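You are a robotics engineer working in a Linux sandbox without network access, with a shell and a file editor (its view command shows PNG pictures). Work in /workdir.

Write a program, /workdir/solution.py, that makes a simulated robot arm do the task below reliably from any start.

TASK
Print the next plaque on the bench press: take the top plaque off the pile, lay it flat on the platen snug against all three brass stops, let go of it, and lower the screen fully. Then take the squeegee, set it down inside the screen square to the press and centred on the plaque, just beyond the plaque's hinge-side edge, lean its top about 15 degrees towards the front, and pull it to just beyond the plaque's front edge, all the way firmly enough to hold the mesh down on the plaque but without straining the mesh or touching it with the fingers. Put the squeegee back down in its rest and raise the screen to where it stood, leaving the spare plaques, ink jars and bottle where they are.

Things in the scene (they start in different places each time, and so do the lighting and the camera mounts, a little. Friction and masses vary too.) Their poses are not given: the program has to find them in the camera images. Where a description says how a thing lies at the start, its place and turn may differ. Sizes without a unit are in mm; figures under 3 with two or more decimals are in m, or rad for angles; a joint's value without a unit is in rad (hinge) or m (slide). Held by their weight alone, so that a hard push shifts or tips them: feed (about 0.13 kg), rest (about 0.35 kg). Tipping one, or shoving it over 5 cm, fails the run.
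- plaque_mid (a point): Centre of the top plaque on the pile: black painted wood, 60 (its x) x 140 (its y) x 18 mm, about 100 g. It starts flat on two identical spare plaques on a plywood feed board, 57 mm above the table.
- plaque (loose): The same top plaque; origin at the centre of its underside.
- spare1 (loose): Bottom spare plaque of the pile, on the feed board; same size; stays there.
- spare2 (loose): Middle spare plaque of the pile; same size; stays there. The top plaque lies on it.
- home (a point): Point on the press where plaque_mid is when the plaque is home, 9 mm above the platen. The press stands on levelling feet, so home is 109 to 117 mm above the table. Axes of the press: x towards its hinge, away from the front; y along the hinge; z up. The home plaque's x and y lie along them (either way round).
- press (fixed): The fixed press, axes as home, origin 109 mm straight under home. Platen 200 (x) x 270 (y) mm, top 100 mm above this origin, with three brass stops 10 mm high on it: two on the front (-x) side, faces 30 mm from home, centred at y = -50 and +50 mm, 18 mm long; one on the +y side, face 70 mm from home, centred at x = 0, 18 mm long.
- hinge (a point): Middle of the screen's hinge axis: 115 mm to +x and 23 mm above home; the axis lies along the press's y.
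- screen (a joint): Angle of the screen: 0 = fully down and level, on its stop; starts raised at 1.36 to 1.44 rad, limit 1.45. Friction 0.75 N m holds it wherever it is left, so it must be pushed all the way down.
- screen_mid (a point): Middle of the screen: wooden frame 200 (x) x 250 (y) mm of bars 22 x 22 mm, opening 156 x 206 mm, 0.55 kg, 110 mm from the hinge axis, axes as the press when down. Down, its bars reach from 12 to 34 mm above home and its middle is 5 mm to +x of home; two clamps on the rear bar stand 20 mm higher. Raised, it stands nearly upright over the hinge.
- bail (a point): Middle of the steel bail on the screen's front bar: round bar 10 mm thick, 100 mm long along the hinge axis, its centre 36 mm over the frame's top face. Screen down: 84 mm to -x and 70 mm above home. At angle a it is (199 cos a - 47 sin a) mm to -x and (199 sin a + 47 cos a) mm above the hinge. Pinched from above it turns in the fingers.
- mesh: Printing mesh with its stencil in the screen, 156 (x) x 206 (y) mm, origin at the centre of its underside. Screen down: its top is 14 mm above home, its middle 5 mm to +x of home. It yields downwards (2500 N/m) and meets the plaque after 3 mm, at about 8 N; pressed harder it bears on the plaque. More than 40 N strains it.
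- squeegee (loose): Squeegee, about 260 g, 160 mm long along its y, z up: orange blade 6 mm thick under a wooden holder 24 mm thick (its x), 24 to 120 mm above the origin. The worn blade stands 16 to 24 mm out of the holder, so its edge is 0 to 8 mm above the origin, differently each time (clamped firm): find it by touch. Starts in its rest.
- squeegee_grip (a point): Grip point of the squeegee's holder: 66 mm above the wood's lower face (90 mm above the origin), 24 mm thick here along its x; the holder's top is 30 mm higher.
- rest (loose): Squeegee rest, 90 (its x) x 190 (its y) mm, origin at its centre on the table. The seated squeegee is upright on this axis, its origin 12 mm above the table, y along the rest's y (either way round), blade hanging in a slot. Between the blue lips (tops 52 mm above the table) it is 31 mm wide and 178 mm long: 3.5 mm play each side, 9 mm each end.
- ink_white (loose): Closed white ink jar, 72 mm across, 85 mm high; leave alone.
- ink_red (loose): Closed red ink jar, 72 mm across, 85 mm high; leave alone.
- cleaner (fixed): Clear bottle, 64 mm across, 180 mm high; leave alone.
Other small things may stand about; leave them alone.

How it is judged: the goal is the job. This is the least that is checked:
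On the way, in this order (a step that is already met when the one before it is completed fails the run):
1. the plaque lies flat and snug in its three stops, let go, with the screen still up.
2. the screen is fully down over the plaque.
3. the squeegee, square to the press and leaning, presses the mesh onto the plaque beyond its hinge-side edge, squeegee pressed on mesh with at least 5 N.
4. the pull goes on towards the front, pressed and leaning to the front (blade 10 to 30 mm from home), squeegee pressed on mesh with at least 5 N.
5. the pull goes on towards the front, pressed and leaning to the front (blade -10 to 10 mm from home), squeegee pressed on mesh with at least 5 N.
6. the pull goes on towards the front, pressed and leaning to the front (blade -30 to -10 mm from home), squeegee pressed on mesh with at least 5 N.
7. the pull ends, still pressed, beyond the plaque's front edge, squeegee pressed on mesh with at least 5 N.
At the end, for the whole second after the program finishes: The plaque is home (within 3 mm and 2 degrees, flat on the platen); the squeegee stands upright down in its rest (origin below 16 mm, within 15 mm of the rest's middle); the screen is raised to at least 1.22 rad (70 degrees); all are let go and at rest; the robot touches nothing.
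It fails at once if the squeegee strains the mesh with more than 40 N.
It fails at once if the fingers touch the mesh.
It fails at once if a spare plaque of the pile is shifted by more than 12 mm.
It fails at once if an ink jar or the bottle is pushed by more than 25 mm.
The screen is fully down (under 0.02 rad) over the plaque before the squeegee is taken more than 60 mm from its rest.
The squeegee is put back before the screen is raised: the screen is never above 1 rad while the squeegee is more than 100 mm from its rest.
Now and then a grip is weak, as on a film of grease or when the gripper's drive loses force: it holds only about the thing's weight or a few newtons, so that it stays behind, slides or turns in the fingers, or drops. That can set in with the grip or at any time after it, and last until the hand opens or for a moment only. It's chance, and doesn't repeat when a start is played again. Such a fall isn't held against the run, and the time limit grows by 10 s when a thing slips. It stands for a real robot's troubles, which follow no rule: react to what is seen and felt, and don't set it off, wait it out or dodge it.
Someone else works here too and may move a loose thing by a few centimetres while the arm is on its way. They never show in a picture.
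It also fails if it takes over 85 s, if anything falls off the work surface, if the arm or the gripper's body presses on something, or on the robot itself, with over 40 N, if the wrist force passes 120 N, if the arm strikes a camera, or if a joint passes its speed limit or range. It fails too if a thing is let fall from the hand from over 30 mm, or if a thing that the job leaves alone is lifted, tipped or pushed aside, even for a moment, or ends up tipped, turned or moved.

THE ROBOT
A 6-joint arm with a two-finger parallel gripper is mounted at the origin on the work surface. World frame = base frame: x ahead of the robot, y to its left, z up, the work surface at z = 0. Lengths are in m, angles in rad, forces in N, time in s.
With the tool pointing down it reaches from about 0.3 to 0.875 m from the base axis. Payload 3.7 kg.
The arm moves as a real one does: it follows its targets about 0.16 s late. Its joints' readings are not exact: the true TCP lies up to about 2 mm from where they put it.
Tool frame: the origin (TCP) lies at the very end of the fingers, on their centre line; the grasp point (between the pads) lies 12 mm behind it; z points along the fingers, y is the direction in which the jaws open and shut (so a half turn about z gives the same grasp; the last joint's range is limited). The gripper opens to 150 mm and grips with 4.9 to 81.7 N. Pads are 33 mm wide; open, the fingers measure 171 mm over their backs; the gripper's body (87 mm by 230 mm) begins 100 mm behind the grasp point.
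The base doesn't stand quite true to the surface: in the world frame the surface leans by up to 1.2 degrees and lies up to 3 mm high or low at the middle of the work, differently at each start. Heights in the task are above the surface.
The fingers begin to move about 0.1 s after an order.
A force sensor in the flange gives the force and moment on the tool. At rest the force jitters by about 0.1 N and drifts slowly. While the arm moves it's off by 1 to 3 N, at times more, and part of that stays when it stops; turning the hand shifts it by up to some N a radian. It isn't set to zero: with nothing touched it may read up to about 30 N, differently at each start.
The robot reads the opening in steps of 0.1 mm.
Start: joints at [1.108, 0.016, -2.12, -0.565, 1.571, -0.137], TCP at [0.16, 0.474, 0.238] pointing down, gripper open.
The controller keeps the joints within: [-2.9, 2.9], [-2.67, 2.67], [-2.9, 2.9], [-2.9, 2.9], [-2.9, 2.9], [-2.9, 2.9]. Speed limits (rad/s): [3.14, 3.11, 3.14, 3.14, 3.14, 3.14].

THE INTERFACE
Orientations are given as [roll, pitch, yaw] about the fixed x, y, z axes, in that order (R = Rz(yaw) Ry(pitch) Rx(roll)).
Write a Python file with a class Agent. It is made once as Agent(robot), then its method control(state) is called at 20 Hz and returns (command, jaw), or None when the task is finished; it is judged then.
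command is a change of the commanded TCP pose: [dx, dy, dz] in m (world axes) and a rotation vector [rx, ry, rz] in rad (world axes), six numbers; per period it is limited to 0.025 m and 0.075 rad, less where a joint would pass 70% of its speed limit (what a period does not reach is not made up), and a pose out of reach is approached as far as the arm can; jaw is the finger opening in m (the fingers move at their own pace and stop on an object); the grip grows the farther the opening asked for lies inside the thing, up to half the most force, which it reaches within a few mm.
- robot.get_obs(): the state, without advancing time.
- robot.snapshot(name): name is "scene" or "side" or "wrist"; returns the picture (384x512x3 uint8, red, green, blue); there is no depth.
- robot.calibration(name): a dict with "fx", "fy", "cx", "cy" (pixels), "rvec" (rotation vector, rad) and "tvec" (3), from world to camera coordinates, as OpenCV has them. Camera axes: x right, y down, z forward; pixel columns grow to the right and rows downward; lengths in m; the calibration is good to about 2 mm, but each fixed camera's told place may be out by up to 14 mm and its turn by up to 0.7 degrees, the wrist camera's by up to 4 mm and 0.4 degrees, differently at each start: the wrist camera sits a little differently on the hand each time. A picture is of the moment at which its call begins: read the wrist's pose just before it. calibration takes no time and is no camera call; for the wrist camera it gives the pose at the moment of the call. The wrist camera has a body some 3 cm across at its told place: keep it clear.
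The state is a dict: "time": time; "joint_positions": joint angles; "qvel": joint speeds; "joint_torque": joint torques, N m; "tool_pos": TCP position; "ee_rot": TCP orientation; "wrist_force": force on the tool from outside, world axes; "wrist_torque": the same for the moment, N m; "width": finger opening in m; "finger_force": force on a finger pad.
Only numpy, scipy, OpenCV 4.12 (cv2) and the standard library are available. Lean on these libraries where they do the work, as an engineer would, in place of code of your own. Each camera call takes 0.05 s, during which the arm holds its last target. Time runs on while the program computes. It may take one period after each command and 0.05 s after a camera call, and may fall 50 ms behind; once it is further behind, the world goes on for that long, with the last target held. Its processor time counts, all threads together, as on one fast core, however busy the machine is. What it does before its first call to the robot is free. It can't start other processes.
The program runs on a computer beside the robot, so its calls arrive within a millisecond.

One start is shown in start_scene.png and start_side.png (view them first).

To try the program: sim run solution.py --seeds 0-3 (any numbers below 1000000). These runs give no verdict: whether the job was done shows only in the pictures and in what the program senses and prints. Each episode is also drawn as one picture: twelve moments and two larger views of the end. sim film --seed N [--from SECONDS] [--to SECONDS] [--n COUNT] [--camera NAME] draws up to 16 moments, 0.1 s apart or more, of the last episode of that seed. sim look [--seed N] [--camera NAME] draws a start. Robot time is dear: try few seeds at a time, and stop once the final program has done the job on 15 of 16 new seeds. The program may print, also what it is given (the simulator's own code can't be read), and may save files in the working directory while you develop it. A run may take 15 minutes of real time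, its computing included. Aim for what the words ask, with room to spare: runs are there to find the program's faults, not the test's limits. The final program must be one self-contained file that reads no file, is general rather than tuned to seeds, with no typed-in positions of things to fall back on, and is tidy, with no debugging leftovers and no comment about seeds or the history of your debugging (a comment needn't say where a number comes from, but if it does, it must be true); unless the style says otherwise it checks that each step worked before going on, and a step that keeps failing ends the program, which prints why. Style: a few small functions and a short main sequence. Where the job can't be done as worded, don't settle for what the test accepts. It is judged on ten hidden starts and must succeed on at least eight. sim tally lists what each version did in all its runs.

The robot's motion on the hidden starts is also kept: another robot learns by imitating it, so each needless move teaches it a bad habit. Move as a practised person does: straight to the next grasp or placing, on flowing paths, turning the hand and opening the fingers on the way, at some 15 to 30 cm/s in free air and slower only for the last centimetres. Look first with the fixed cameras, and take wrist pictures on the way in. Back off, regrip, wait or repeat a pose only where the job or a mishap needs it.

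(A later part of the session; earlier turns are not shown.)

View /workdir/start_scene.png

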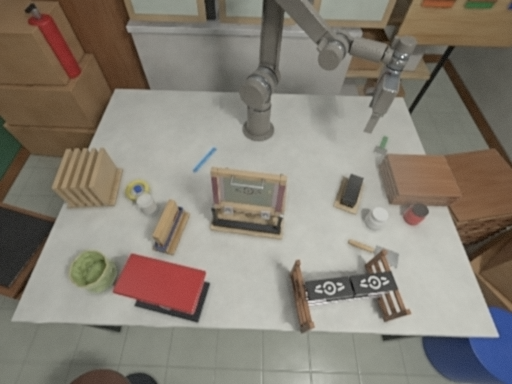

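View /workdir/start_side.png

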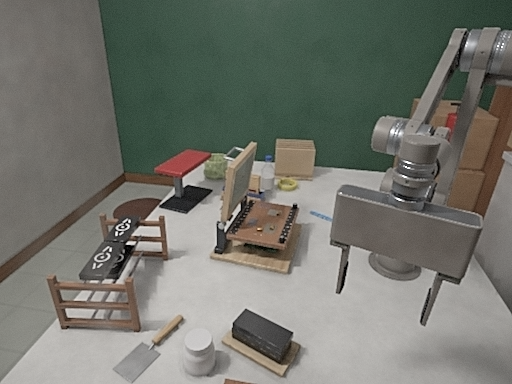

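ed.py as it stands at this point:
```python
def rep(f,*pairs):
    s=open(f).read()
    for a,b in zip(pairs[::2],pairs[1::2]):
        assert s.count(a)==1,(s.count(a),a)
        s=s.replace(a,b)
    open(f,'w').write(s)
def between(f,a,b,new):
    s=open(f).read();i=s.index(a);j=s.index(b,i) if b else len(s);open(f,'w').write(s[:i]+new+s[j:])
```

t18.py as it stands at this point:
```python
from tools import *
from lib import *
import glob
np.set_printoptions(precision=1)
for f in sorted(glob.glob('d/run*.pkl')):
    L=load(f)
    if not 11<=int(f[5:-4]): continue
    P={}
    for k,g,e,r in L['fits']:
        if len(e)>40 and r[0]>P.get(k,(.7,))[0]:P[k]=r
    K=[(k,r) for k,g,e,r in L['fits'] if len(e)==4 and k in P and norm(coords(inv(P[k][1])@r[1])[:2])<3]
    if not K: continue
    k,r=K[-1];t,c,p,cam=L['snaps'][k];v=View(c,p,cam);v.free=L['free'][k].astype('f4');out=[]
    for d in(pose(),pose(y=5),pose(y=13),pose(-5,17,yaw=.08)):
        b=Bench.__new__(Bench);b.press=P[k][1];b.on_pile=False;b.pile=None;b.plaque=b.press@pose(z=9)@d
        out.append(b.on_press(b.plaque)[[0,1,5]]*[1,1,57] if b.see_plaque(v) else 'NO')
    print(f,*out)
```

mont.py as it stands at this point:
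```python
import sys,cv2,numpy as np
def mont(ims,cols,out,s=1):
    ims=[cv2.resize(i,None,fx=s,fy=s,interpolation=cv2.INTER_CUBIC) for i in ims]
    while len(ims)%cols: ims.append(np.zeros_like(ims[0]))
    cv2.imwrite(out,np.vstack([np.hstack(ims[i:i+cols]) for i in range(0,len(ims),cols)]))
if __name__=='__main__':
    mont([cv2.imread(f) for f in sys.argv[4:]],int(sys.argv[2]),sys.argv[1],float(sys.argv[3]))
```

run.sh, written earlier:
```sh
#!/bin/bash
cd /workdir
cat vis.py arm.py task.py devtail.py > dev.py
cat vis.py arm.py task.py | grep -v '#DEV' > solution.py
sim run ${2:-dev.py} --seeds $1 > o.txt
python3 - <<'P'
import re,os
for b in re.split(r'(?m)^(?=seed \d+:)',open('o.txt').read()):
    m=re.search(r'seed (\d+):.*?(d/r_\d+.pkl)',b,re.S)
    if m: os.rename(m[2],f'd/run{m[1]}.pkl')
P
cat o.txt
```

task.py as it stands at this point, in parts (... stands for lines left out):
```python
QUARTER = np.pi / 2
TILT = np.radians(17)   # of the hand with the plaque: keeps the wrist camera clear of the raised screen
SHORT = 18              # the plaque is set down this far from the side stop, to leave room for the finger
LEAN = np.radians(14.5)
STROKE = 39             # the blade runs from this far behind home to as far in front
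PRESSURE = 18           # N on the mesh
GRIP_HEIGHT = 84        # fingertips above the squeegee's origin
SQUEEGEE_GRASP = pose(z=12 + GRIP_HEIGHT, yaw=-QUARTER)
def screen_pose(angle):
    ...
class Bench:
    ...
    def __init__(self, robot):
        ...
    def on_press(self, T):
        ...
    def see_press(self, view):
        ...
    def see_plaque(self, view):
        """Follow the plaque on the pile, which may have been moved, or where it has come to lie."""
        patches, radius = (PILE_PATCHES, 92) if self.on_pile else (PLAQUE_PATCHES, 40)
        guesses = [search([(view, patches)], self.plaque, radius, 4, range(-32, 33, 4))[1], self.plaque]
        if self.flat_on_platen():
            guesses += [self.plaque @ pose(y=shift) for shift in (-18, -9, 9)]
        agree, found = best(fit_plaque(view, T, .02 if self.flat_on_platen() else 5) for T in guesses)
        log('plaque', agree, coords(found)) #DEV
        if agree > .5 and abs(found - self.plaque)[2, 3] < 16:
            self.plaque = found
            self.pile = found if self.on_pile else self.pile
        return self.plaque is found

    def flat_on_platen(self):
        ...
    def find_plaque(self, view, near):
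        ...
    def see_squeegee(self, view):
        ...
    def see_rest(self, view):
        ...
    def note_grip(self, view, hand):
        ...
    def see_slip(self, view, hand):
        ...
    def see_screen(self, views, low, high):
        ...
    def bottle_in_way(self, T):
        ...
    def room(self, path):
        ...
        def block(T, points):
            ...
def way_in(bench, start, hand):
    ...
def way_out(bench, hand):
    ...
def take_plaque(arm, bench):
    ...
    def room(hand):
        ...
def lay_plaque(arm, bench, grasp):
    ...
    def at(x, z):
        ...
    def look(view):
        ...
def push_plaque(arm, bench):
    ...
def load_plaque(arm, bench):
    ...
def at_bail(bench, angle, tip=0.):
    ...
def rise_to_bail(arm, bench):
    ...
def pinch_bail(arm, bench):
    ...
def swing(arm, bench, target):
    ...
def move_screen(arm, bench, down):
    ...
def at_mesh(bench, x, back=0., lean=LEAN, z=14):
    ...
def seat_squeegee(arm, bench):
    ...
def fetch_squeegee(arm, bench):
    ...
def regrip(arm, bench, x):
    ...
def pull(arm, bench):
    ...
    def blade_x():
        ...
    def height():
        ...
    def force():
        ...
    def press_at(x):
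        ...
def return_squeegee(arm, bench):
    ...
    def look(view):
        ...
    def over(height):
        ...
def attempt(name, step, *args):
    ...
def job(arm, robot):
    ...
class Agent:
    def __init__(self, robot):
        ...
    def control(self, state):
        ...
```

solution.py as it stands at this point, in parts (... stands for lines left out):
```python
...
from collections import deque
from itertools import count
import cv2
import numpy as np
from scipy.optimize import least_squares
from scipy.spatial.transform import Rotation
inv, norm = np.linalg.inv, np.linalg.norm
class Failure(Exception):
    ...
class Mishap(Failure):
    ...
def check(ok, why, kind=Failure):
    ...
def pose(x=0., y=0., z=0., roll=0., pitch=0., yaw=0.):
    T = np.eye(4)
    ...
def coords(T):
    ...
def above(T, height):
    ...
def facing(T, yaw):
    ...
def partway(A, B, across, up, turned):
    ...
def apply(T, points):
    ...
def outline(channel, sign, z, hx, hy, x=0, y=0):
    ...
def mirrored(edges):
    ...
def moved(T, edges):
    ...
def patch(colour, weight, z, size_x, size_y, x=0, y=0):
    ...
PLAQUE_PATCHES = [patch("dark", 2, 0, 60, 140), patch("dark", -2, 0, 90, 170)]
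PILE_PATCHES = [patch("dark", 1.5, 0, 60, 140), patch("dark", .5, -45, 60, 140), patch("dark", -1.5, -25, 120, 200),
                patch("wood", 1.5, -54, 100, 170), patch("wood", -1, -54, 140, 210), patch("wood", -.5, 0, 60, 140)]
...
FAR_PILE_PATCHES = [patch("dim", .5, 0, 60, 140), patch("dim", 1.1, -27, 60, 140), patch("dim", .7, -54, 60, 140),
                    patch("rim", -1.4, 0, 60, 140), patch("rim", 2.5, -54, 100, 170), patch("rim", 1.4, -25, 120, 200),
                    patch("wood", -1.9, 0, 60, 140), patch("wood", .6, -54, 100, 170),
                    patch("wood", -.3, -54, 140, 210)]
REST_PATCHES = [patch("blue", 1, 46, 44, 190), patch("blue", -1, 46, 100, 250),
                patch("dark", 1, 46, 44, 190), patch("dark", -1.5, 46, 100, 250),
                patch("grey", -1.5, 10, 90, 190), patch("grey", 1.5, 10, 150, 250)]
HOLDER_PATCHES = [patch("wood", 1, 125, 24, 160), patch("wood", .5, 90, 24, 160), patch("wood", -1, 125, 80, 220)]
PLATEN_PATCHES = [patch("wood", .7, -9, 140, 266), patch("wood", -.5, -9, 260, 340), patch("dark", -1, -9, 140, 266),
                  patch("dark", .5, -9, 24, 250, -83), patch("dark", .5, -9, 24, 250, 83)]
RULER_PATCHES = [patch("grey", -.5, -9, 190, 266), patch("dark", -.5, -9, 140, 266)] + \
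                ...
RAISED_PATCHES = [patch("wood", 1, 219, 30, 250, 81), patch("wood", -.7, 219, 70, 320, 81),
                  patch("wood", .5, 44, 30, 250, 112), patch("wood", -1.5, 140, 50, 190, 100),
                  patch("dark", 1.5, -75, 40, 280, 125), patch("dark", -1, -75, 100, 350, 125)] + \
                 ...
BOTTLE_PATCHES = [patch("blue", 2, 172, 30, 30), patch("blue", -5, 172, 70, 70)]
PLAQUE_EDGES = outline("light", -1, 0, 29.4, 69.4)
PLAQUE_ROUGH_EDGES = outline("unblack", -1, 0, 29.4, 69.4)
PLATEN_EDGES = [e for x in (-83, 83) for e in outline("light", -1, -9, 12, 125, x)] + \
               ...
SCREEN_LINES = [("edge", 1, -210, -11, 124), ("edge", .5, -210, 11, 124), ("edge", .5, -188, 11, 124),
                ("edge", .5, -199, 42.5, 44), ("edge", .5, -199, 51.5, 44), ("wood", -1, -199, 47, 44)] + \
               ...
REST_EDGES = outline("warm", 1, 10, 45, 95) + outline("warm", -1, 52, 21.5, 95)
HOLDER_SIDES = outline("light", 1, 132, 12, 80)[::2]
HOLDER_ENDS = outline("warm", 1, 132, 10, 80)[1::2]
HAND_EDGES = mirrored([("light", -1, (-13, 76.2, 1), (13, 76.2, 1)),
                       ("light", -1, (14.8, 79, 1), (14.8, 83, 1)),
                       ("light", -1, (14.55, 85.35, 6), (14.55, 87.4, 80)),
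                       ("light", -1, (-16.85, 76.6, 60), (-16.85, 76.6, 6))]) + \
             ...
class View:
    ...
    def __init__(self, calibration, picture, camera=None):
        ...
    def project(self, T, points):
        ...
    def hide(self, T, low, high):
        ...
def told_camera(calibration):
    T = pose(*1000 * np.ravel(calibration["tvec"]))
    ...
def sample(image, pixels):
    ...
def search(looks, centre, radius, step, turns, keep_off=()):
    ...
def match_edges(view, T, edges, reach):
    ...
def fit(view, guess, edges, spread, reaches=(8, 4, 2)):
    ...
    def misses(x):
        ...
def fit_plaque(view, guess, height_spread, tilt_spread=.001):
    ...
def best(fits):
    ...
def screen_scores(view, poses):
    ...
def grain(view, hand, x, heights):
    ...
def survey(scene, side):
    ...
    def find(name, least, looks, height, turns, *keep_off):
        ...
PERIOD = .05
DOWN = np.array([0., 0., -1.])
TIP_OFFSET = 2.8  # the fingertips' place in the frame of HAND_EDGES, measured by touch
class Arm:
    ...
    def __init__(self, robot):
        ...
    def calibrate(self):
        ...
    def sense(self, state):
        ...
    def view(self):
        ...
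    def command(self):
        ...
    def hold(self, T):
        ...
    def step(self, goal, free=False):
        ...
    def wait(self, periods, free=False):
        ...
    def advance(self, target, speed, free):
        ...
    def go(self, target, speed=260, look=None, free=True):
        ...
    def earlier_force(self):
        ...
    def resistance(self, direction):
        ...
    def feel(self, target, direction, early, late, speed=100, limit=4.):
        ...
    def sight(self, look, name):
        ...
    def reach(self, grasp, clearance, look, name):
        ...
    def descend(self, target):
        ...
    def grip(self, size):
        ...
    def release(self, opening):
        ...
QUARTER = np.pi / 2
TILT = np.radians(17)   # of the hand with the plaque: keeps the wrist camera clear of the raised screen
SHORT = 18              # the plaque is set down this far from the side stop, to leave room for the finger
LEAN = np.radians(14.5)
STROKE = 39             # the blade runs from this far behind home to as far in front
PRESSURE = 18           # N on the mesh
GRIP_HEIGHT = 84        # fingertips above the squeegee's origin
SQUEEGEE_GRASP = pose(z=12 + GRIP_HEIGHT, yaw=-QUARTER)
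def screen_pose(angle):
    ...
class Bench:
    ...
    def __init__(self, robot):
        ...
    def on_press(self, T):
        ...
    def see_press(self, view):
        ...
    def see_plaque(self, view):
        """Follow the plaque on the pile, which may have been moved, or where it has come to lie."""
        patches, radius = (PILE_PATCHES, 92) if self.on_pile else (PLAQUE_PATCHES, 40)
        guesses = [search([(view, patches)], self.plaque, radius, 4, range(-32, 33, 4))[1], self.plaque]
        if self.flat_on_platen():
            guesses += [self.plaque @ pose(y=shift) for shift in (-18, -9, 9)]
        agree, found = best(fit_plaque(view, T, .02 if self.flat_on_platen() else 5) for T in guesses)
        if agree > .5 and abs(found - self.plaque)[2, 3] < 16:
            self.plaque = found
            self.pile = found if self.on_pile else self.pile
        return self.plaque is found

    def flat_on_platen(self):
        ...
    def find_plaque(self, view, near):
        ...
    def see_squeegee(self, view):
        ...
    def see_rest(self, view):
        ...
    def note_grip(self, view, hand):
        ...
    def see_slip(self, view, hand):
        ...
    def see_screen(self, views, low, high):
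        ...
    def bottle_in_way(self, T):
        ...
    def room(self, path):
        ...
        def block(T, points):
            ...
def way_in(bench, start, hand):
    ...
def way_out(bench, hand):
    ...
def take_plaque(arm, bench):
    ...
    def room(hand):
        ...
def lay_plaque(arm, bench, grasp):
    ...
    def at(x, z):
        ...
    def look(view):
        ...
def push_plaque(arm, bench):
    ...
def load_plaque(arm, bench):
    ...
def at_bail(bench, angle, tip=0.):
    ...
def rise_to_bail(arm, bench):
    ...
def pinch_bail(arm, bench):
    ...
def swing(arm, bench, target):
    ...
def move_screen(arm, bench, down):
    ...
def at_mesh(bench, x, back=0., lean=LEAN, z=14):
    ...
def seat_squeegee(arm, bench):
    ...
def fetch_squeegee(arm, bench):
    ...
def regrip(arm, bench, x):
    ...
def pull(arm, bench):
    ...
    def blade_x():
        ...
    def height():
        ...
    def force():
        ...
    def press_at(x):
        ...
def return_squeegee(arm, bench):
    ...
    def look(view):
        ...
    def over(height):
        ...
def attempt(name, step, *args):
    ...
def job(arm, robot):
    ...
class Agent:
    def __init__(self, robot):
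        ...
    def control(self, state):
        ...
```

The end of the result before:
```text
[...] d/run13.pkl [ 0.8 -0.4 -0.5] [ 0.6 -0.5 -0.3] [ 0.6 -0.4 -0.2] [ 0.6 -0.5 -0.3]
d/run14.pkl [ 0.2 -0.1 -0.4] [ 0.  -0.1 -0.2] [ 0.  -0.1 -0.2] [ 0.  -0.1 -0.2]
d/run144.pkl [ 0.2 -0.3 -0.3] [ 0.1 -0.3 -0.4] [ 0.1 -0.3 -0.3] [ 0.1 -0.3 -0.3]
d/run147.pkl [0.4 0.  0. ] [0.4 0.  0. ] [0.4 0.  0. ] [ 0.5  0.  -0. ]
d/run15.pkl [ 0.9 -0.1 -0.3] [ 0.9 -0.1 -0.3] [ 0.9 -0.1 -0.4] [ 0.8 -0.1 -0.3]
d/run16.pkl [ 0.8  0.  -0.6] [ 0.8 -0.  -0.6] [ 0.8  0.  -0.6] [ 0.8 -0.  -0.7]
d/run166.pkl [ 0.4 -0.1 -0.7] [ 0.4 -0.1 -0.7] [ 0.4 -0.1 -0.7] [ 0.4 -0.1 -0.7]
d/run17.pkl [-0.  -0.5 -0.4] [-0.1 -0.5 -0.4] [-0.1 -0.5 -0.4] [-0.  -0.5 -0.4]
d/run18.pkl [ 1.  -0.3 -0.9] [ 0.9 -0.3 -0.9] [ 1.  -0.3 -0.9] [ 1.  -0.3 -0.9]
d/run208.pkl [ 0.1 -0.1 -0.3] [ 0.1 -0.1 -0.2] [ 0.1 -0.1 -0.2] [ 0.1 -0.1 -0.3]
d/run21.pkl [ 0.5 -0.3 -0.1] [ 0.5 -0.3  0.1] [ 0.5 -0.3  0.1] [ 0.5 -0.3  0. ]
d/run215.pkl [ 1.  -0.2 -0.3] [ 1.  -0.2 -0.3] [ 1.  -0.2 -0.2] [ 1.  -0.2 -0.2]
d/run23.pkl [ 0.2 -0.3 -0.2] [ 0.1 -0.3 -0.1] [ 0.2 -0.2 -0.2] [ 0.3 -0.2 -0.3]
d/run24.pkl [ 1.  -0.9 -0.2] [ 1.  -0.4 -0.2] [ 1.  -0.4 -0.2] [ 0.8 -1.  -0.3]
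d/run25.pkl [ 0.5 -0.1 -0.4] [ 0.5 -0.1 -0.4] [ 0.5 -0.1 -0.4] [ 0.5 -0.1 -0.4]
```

```bash
cd /workdir; python3 - <<'E'
from ed import *
rep('task.py','''        if self.flat_on_platen():
            guesses += [self.plaque @ pose(y=shift) for shift in (-18, -9, 9)]
''','')
E
cat vis.py arm.py task.py | grep -v '#DEV' > lib.py; python3 t18.py; cat x1_.py
```

```text
d/run100.pkl [ 0.4 -0.4 -0.6] [ 0.4 -0.4 -0.6] [ 0.4 -0.4 -0.6] [ 0.4 -0.4 -0.6]
d/run101.pkl [ 0.3  0.2 -0.4] [ 0.3  0.2 -0.4] [ 0.3  0.2 -0.4] [ 0.3  0.2 -0.4]
d/run106.pkl [ 1.1 -0.3 -0.6] [ 1.1 -0.3 -0.9] [  0.9 -18.7  -0.6] [  0.8 -18.8  -0.9]
d/run108.pkl [ 0.3 -0.2 -0.2] [ 0.3 -0.2 -0.2] [ 0.3 -0.2 -0.2] [ 0.3 -0.2 -0.2]
d/run11.pkl [ 0.4 -0.  -0.3] [ 0.4 -0.  -0.3] [ 0.4 -0.  -0.3] [ 0.4 -0.  -0.3]
d/run117.pkl [ 0.7  0.1 -0.4] [ 0.7  0.2 -0.5] [ 0.7  0.2 -0.5] [ 0.7  0.1 -0.4]
d/run119.pkl [ 0.2 -0.2 -0. ] [ 0.2 -0.2 -0. ] [ 0.2 -0.2 -0. ] [ 0.2 -0.2 -0. ]
d/run12.pkl [ 1.2  0.5 -0.5] [ 1.2  0.4 -0.5] [ 1.2  0.4 -0.4] [ 1.2  0.6 -0.5]
d/run121.pkl [-0.  -0.  -0.1] [ 0.  -0.1 -0.2] [ 0.  -0.1 -0.2] [-0.  -0.  -0.1]
d/run13.pkl [ 0.8 -0.4 -0.5] [ 0.6 -0.5 -0.3] [ 0.7 -0.5 -0.5] [ 0.9 -0.5 -0.7]
d/run14.pkl [ 0.1 -0.1 -0.3] [ 0.  -0.1 -0.2] [ 0.  -0.1 -0.2] [ 0.  -0.1 -0.2]
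d/run144.pkl [ 0.2 -0.3 -0.3] [ 0.2 -0.3 -0.4] [ 0.2 -0.3 -0.4] [ 0.1 -0.3 -0.3]
d/run147.pkl [0.4 0.  0. ] [0.4 0.  0. ] [0.4 0.1 0.1] [ 0.5  0.  -0. ]
d/run15.pkl [ 0.9 -0.1 -0.3] [ 0.9 -0.1 -0.3] [ 0.9 -0.1 -0.3] [ 1.  -0.1 -0.4]
d/run16.pkl [ 0.8  0.  -0.8] [ 0.8  0.  -0.7] [ 0.8  0.  -0.7] [ 0.8 -0.  -0.7]
d/run166.pkl [ 0.4 -0.1 -0.7] [ 0.4 -0.1 -0.7] [ 0.4 -0.1 -0.7] [ 0.4 -0.1 -0.7]
d/run17.pkl [-0.  -0.5 -0.4] [-0.1 -0.5 -0.4] [-0.1 -0.5 -0.4] [-0.1 -0.5 -0.4]
d/run18.pkl [ 1.  -0.3 -0.9] [ 0.9 -0.3 -0.9] [ 0.9 -0.3 -0.9] [ 0.9 -0.3 -0.9]
d/run208.pkl [ 0.1 -0.1 -0.3] [ 0.1 -0.1 -0.2] [ 0.1 -0.1 -0.2] [ 0.1 -0.1 -0.3]
d/run21.pkl [ 0.5 -0.3 -0.1] [ 0.5 -0.3  0.1] [ 0.5 -0.3  0. ] [ 0.5 -0.3  0. ]
d/run215.pkl [ 1.  -0.2 -0.3] [ 1.  -0.2 -0.3] [ 1.  -0.2 -0.2] [ 1.  -0.2 -0.2]
d/run23.pkl [ 0.2 -0.3 -0.2] [ 0.1 -0.3 -0.1] [ 0.2 -0.2 -0.2] [ 0.1 -0.2 -0.1]
d/run24.pkl [ 1.  -0.9 -0.2] [ 1.  -0.4 -0.2] [ 1.  -0.4 -0.2] [ 0.8 -1.  -0.3]
d/run25.pkl [ 0.5 -0.1 -0.4] [ 0.5 -0.1 -0.4] [ 0.5 -0.1 -0.4] [ 0.5 -0.1 -0.4]

def job(arm, robot):
    global log
    real=log; log=lambda *a:0
    arm.calibrate(); bench = Bench(robot)
    yield from arm.go(bench.press @ pose(-50, 200, 130, pitch=-TILT))
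    yield from arm.go(bench.press @ pose(-30, 0, 90, pitch=-TILT)); yield from arm.wait(6,True)
    bench.see_press(arm.view())
    yield from rise_to_bail(arm, bench)
    for rot,ff,gain,bias in [(r,f,g,b) for r,f,g in((0,2,.008),(.4,2,.008)) for b in (-2,2)]+[(.4,2,.015,2)]:
        yield from move_screen(arm, bench, True)
        pf=lambda a:np.interp(a,[0,.15,.6,1.35],[0,0,rot,0])
        P=lambda a:at_bail(bench,a)@pose(z=16,yaw=-bench.turn)@pose(pitch=pf(a))@pose(z=-16,yaw=bench.turn)
        yield from arm.wait(6,True);yield from arm.go(above(P(0),35)); yield from arm.descend(P(0)); zero=arm.earlier_force(); yield from arm.grip(10)
        F,last=[],0
        for a in np.r_[np.arange(0,.7,.033),np.linspace(.73,1.38,15),[1.38]*8]:
            radial = (bench.press @ screen_pose(max(a-.2,0)))[:3, :3] @ (-.973, 0, .23)
            f=(arm.forces[-1]-zero)@radial;F.append(f);arm.trim[:3]+=(gain*f+ff*(a-last)+(bias/8 if .2<a<.47 else 0))*radial;last=a
            yield from arm.step(P(a))
        print(rot,gain,bias,np.round(F[::2]).astype(int));bench.angle=1.38
        yield from arm.release(32); yield from arm.go(above(arm.goal,45),200,free=False); yield from arm.wait(12,True)
```

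```bash
cd /workdir; python3 - <<'E'
from ed import *
rep('task.py','''[1], self.plaque]
''','''[1], self.plaque]
        if self.flat_on_platen():
            guesses += [self.plaque @ pose(y=shift) for shift in (-18, -9, 9)]
''')
E
./run.sh 208,215 >/dev/null; cat o.txt | grep -e seed -e peaks -e side -e HOME -e front -e squeegee -e Pulled -e Stop -e Done; awk 'length>120' solution.py
```

```text
seed 208: ran (39.94 s, 0.29 s of it while the program computed)
  peaks (forces smoothed over 0.04 s; joint_speed as a share of its limit): {'wrist_N': 46.93, 'joint_speed': 0.48}
    0.00 squeegee 2.949
    9.70 front [ -0.68 -17.52  -0.59   0.02  -0.18  -0.06]
    11.20 side [ -0.13   3.26   4.45   3.64 -16.96   0.56] 146.020
    12.10 HOME [ 0.16 -0.07  9.    0.    0.   -0.35]
    20.09 squeegee 1.644 0.394 1.000 [431.91 426.78   2.23   0.31  -0.55 105.72] 1.024
    20.44 squeegee 1.703 0.431 1.000 [432.31 426.76   1.72   0.31  -0.56 106.21] 1.695
    Pulled from 41 to -39 mm at 15 to 18 N.
    32.69 squeegee 1.674 0.317 1.000 [432.02 425.97   1.98   0.3   -0.55 106.82] -2.222
    Squeegee in its rest, screen back at 1.41 rad. Done.
seed 215: ran (39.39 s, 0.29 s of it while the program computed)
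  peaks (forces smoothed over 0.04 s; joint_speed as a share of its limit): {'wrist_N': 30.21, 'joint_speed': 0.51}
    0.00 squeegee 2.673
    10.05 front [  1.44 -18.24  -1.55  -0.01  -0.11   0.09]
    11.55 side [ -0.38   2.88   4.36   3.66 -16.95   0.79] 146.020
    12.45 HOME [ 1.09 -0.31  9.   -0.    0.   -0.2 ]
    20.04 squeegee 1.229 0.664 1.000 [ 433.66 -360.33   -0.14    1.05    0.68   80.31] -7.339
    20.44 squeegee 1.657 0.477 1.000 [ 433.66 -360.38   -0.19    1.05    0.68   80.25] -8.044
    Pulled from 41 to -39 mm at 15 to 19 N.
    32.49 squeegee 1.731 0.371 1.000 [ 433.75 -360.66   -0.61    1.05    0.69   79.94] 4.284
    Squeegee in its rest, screen back at 1.38 rad. Done.
seed 208 drawn, picture: /workdir/pics/film_192_208.png
seed 215 drawn, picture: /workdir/pics/film_192_215.png
```

```bash
cd /workdir; for s in 300-303 304-307; do sim run solution.py --seeds $s | grep -v -e printed -e drawn | sed 's/(forces smoothed.*limit)//'; done
```

```text
seed 300: ran (43.1 s, 0.35 s of it while the program computed)
  peaks : {'wrist_N': 34.99, 'joint_speed': 0.55}
    loading the plaque: the grip was lost
    Plaque home within 0.8 mm and 0.5 degrees.
    Pulled from 41 to -39 mm at 15 to 19 N.
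    Squeegee in its rest, screen back at 1.42 rad. Done.
seed 301: ran (40.93 s, 0.23 s of it while the program computed)
  peaks : {'wrist_N': 27.44, 'joint_speed': 0.54}
    Plaque home within 0.6 mm and 0.1 degrees.
    Pulled from 41 to -39 mm at 15 to 19 N.
    Squeegee in its rest, screen back at 1.43 rad. Done.
seed 302: ran (41.92 s, 0.27 s of it while the program computed)
  peaks : {'wrist_N': 36.17, 'joint_speed': 0.51}
    Plaque home within 0.1 mm and 0.3 degrees.
    fetching the squeegee: the grip was lost
    Pulled from 41 to -39 mm at 14 to 19 N.
    Squeegee in its rest, screen back at 1.42 rad. Done.
seed 303: ran (40.4 s, 0.25 s of it while the program computed)
  peaks : {'wrist_N': 37.62, 'joint_speed': 0.53}
    Plaque home within 0.9 mm and 0.4 degrees.
    Pulled from 41 to -39 mm at 14 to 19 N.
    Squeegee in its rest, screen back at 1.42 rad. Done.
4 run
seed 304: ran (39.48 s, 0.23 s of it while the program computed)
  peaks : {'wrist_N': 33.48, 'joint_speed': 0.51}
    Plaque home within 0.7 mm and 0.3 degrees.
    Pulled from 40 to -39 mm at 16 to 19 N.
    Squeegee in its rest, screen back at 1.37 rad. Done.
seed 305: ran (39.08 s, 0.28 s of it while the program computed)
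  peaks : {'wrist_N': 31.35, 'joint_speed': 0.55}
    Plaque home within 0.4 mm and 0.4 degrees.
    Pulled from 40 to -39 mm at 15 to 19 N.
    Squeegee in its rest, screen back at 1.42 rad. Done.
seed 306: ran (40.47 s, 0.27 s of it while the program computed)
  peaks : {'wrist_N': 34.76, 'joint_speed': 0.55}
    Plaque home within 0.7 mm and 0.5 degrees.
    Pulled from 39 to -39 mm at 14 to 19 N.
    Squeegee in its rest, screen back at 1.40 rad. Done.
seed 307: ran (40.4 s, 0.25 s of it while the program computed)
  peaks : {'wrist_N': 36.34, 'joint_speed': 0.52}
    Plaque home within 0.6 mm and 0.0 degrees.
    Pulled from 41 to -39 mm at 15 to 18 N.
    Squeegee in its rest, screen back at 1.40 rad. Done.
4 run
```

```bash
cd /workdir; for s in 308-311 312-315; do sim run solution.py --seeds $s | grep -v -e printed -e drawn | sed 's/(forces smoothed.*limit)//'; done; sim tally | tail -3
python3 - <<'E'
import cv2,glob,os
from mont import mont
o=[]
for s in range(300,316):
    im=cv2.imread(max(glob.glob(f'pics/*_{s}.png'),key=os.path.getmtime))
    im=cv2.hconcat([im[720:1060,40:340],im[785:1125,740:1060]]);cv2.putText(im,str(s),(4,20),0,.7,(0,255,255),2);o.append(im)
mont(o,3,'m1.png')
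E
```

View /workdir/m1.png

```text
seed 308: ran (37.31 s, 0.26 s of it while the program computed)
  peaks : {'wrist_N': 26.8, 'joint_speed': 0.53}
    Plaque home within 1.0 mm and 0.2 degrees.
    Pulled from 41 to -39 mm at 16 to 19 N.
    Squeegee in its rest, screen back at 1.41 rad. Done.
seed 309: ran (37.63 s, 0.28 s of it while the program computed)
  peaks : {'wrist_N': 35.3, 'joint_speed': 0.5}
    Plaque home within 0.9 mm and 0.3 degrees.
    Pulled from 40 to -39 mm at 16 to 20 N.
    Squeegee in its rest, screen back at 1.42 rad. Done.
seed 310: ran (40.03 s, 0.28 s of it while the program computed)
  peaks : {'wrist_N': 44.99, 'joint_speed': 0.48}
    Plaque home within 0.4 mm and 0.4 degrees.
    Pulled from 41 to -39 mm at 15 to 18 N.
    Squeegee in its rest, screen back at 1.41 rad. Done.
seed 311: ran (38.94 s, 0.29 s of it while the program computed)
  peaks : {'wrist_N': 30.59, 'joint_speed': 0.51}
    Plaque home within 0.8 mm and 0.3 degrees.
    Pulled from 39 to -39 mm at 14 to 18 N.
    Squeegee in its rest, screen back at 1.42 rad. Done.
4 run
seed 312: ran (43.51 s, 0.36 s of it while the program computed)
  peaks : {'wrist_N': 47.6, 'joint_speed': 0.51}
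    loading the plaque: the grip was lost
    Plaque home within 0.6 mm and 0.0 degrees.
    Pulled from 41 to -39 mm at 15 to 18 N.
    Squeegee in its rest, screen back at 1.37 rad. Done.
seed 313: ran (40.29 s, 0.24 s of it while the program computed)
  peaks : {'wrist_N': 30.16, 'joint_speed': 0.53}
    Plaque home within 0.1 mm and 0.3 degrees.
    Pulled from 41 to -39 mm at 15 to 18 N.
    Squeegee in its rest, screen back at 1.42 rad. Done.
seed 314: ran (37.17 s, 0.27 s of it while the program computed)
  peaks : {'wrist_N': 33.07, 'joint_speed': 0.51}
    Plaque home within 1.1 mm and 0.3 degrees.
    Pulled from 40 to -39 mm at 16 to 19 N.
    Squeegee in its rest, screen back at 1.38 rad. Done.
seed 315: ran (38.63 s, 0.28 s of it while the program computed)
  peaks : {'wrist_N': 28.65, 'joint_speed': 0.52}
    Plaque home within 0.6 mm and 0.1 degrees.
    Pulled from 41 to -39 mm at 16 to 19 N.
    Squeegee in its rest, screen back at 1.39 rad. Done.
4 run
version 27, dev.py: 2 runs, on seeds 208,215; peak wrist force 43 N, highest fall 0 mm, largest shift of a thing to be left alone 0 mm
version 28, dev.py: 2 runs, on seeds 208,215; peak wrist force 47 N, highest fall 0 mm, largest shift of a thing to be left alone 0 mm
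version 29, solution.py as it stands: 16 runs, on seeds 300-315; peak wrist force 48 N, highest fall 0 mm, largest shift of a thing to be left alone 0 mm
```

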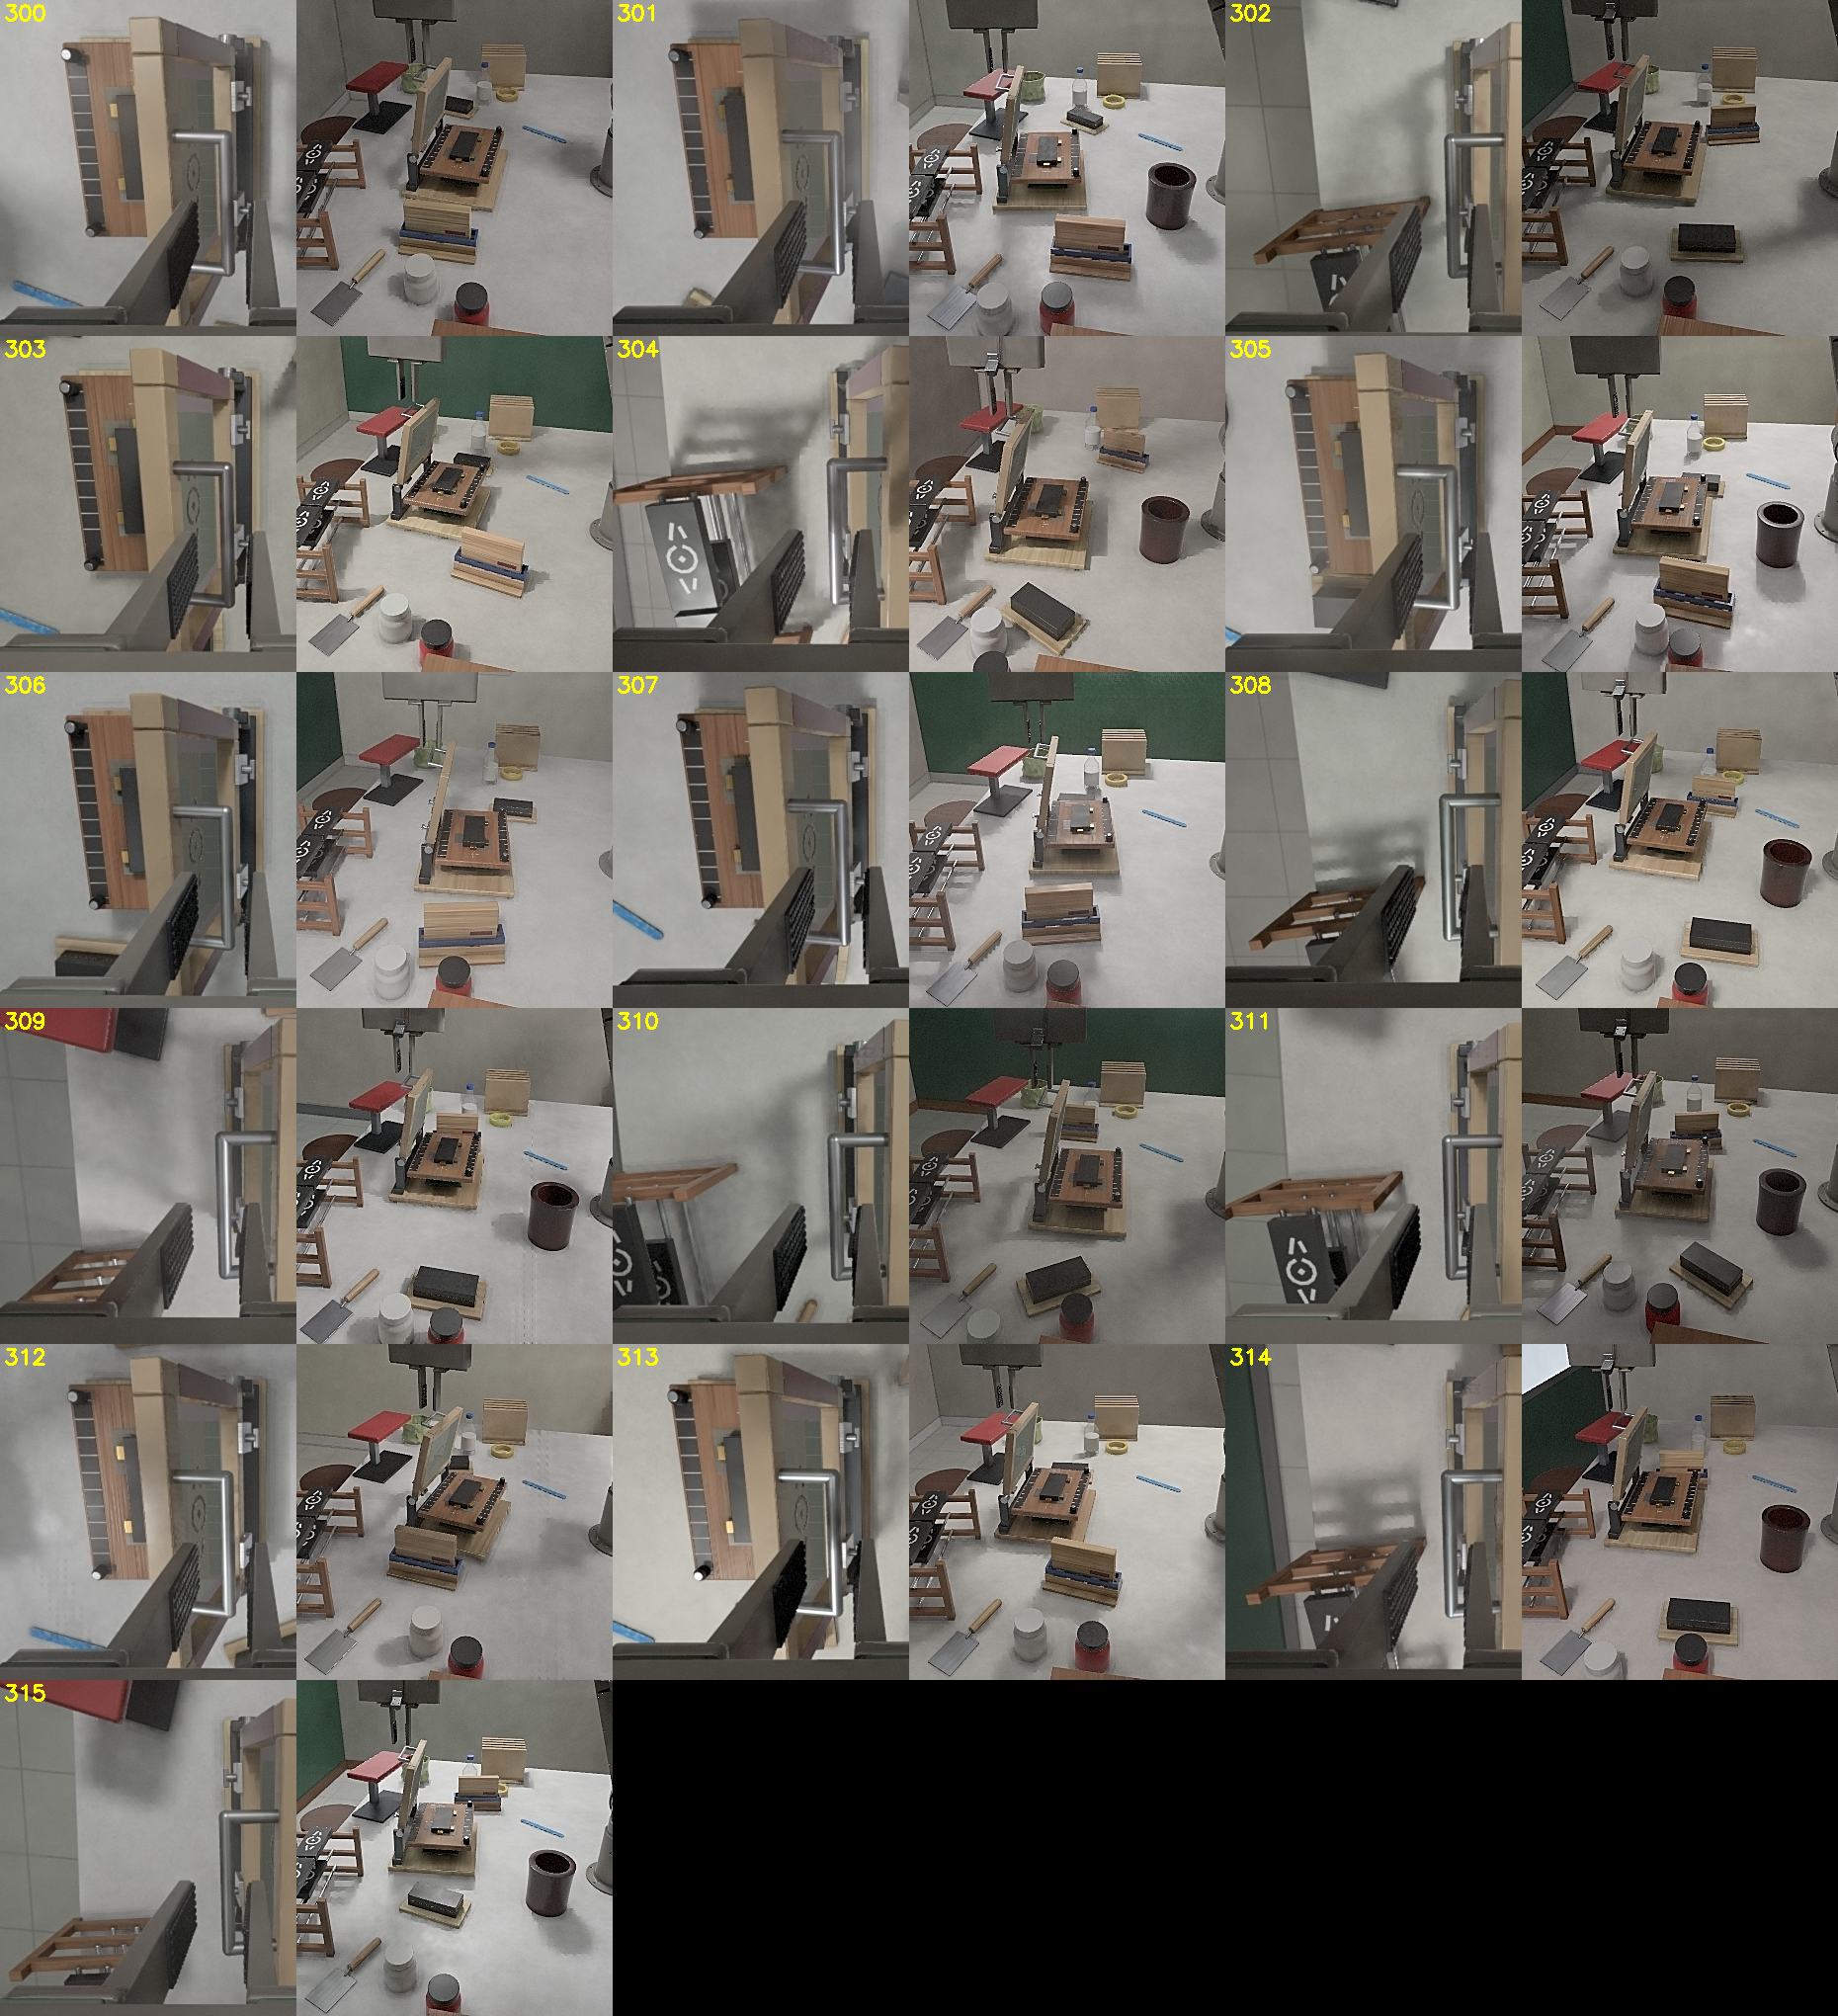

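```bash
cd /workdir; wc -l solution.py; grep -n -i -E 'log\(|#DEV|open\(|pickle|seed' solution.py; awk 'length>120' solution.py; grep -E '^(import|from)' solution.py; python3 - <<'E'
import ast,re
s=open('solution.py').read()
N={n.name for n in ast.walk(ast.parse(s)) if isinstance(n,ast.FunctionDef)}|{n.id for n in ast.walk(ast.parse(s)) if isinstance(n,ast.Name) and isinstance(n.ctx,ast.Store)}
print('used once:',[n for n in N if len(re.findall(r'\b'+n+r'\b',s))<2])
E
```

```text
925 solution.py
from collections import deque
from itertools import count
import cv2
import numpy as np
from scipy.optimize import least_squares
from scipy.spatial.transform import Rotation
used once: ['control']
```

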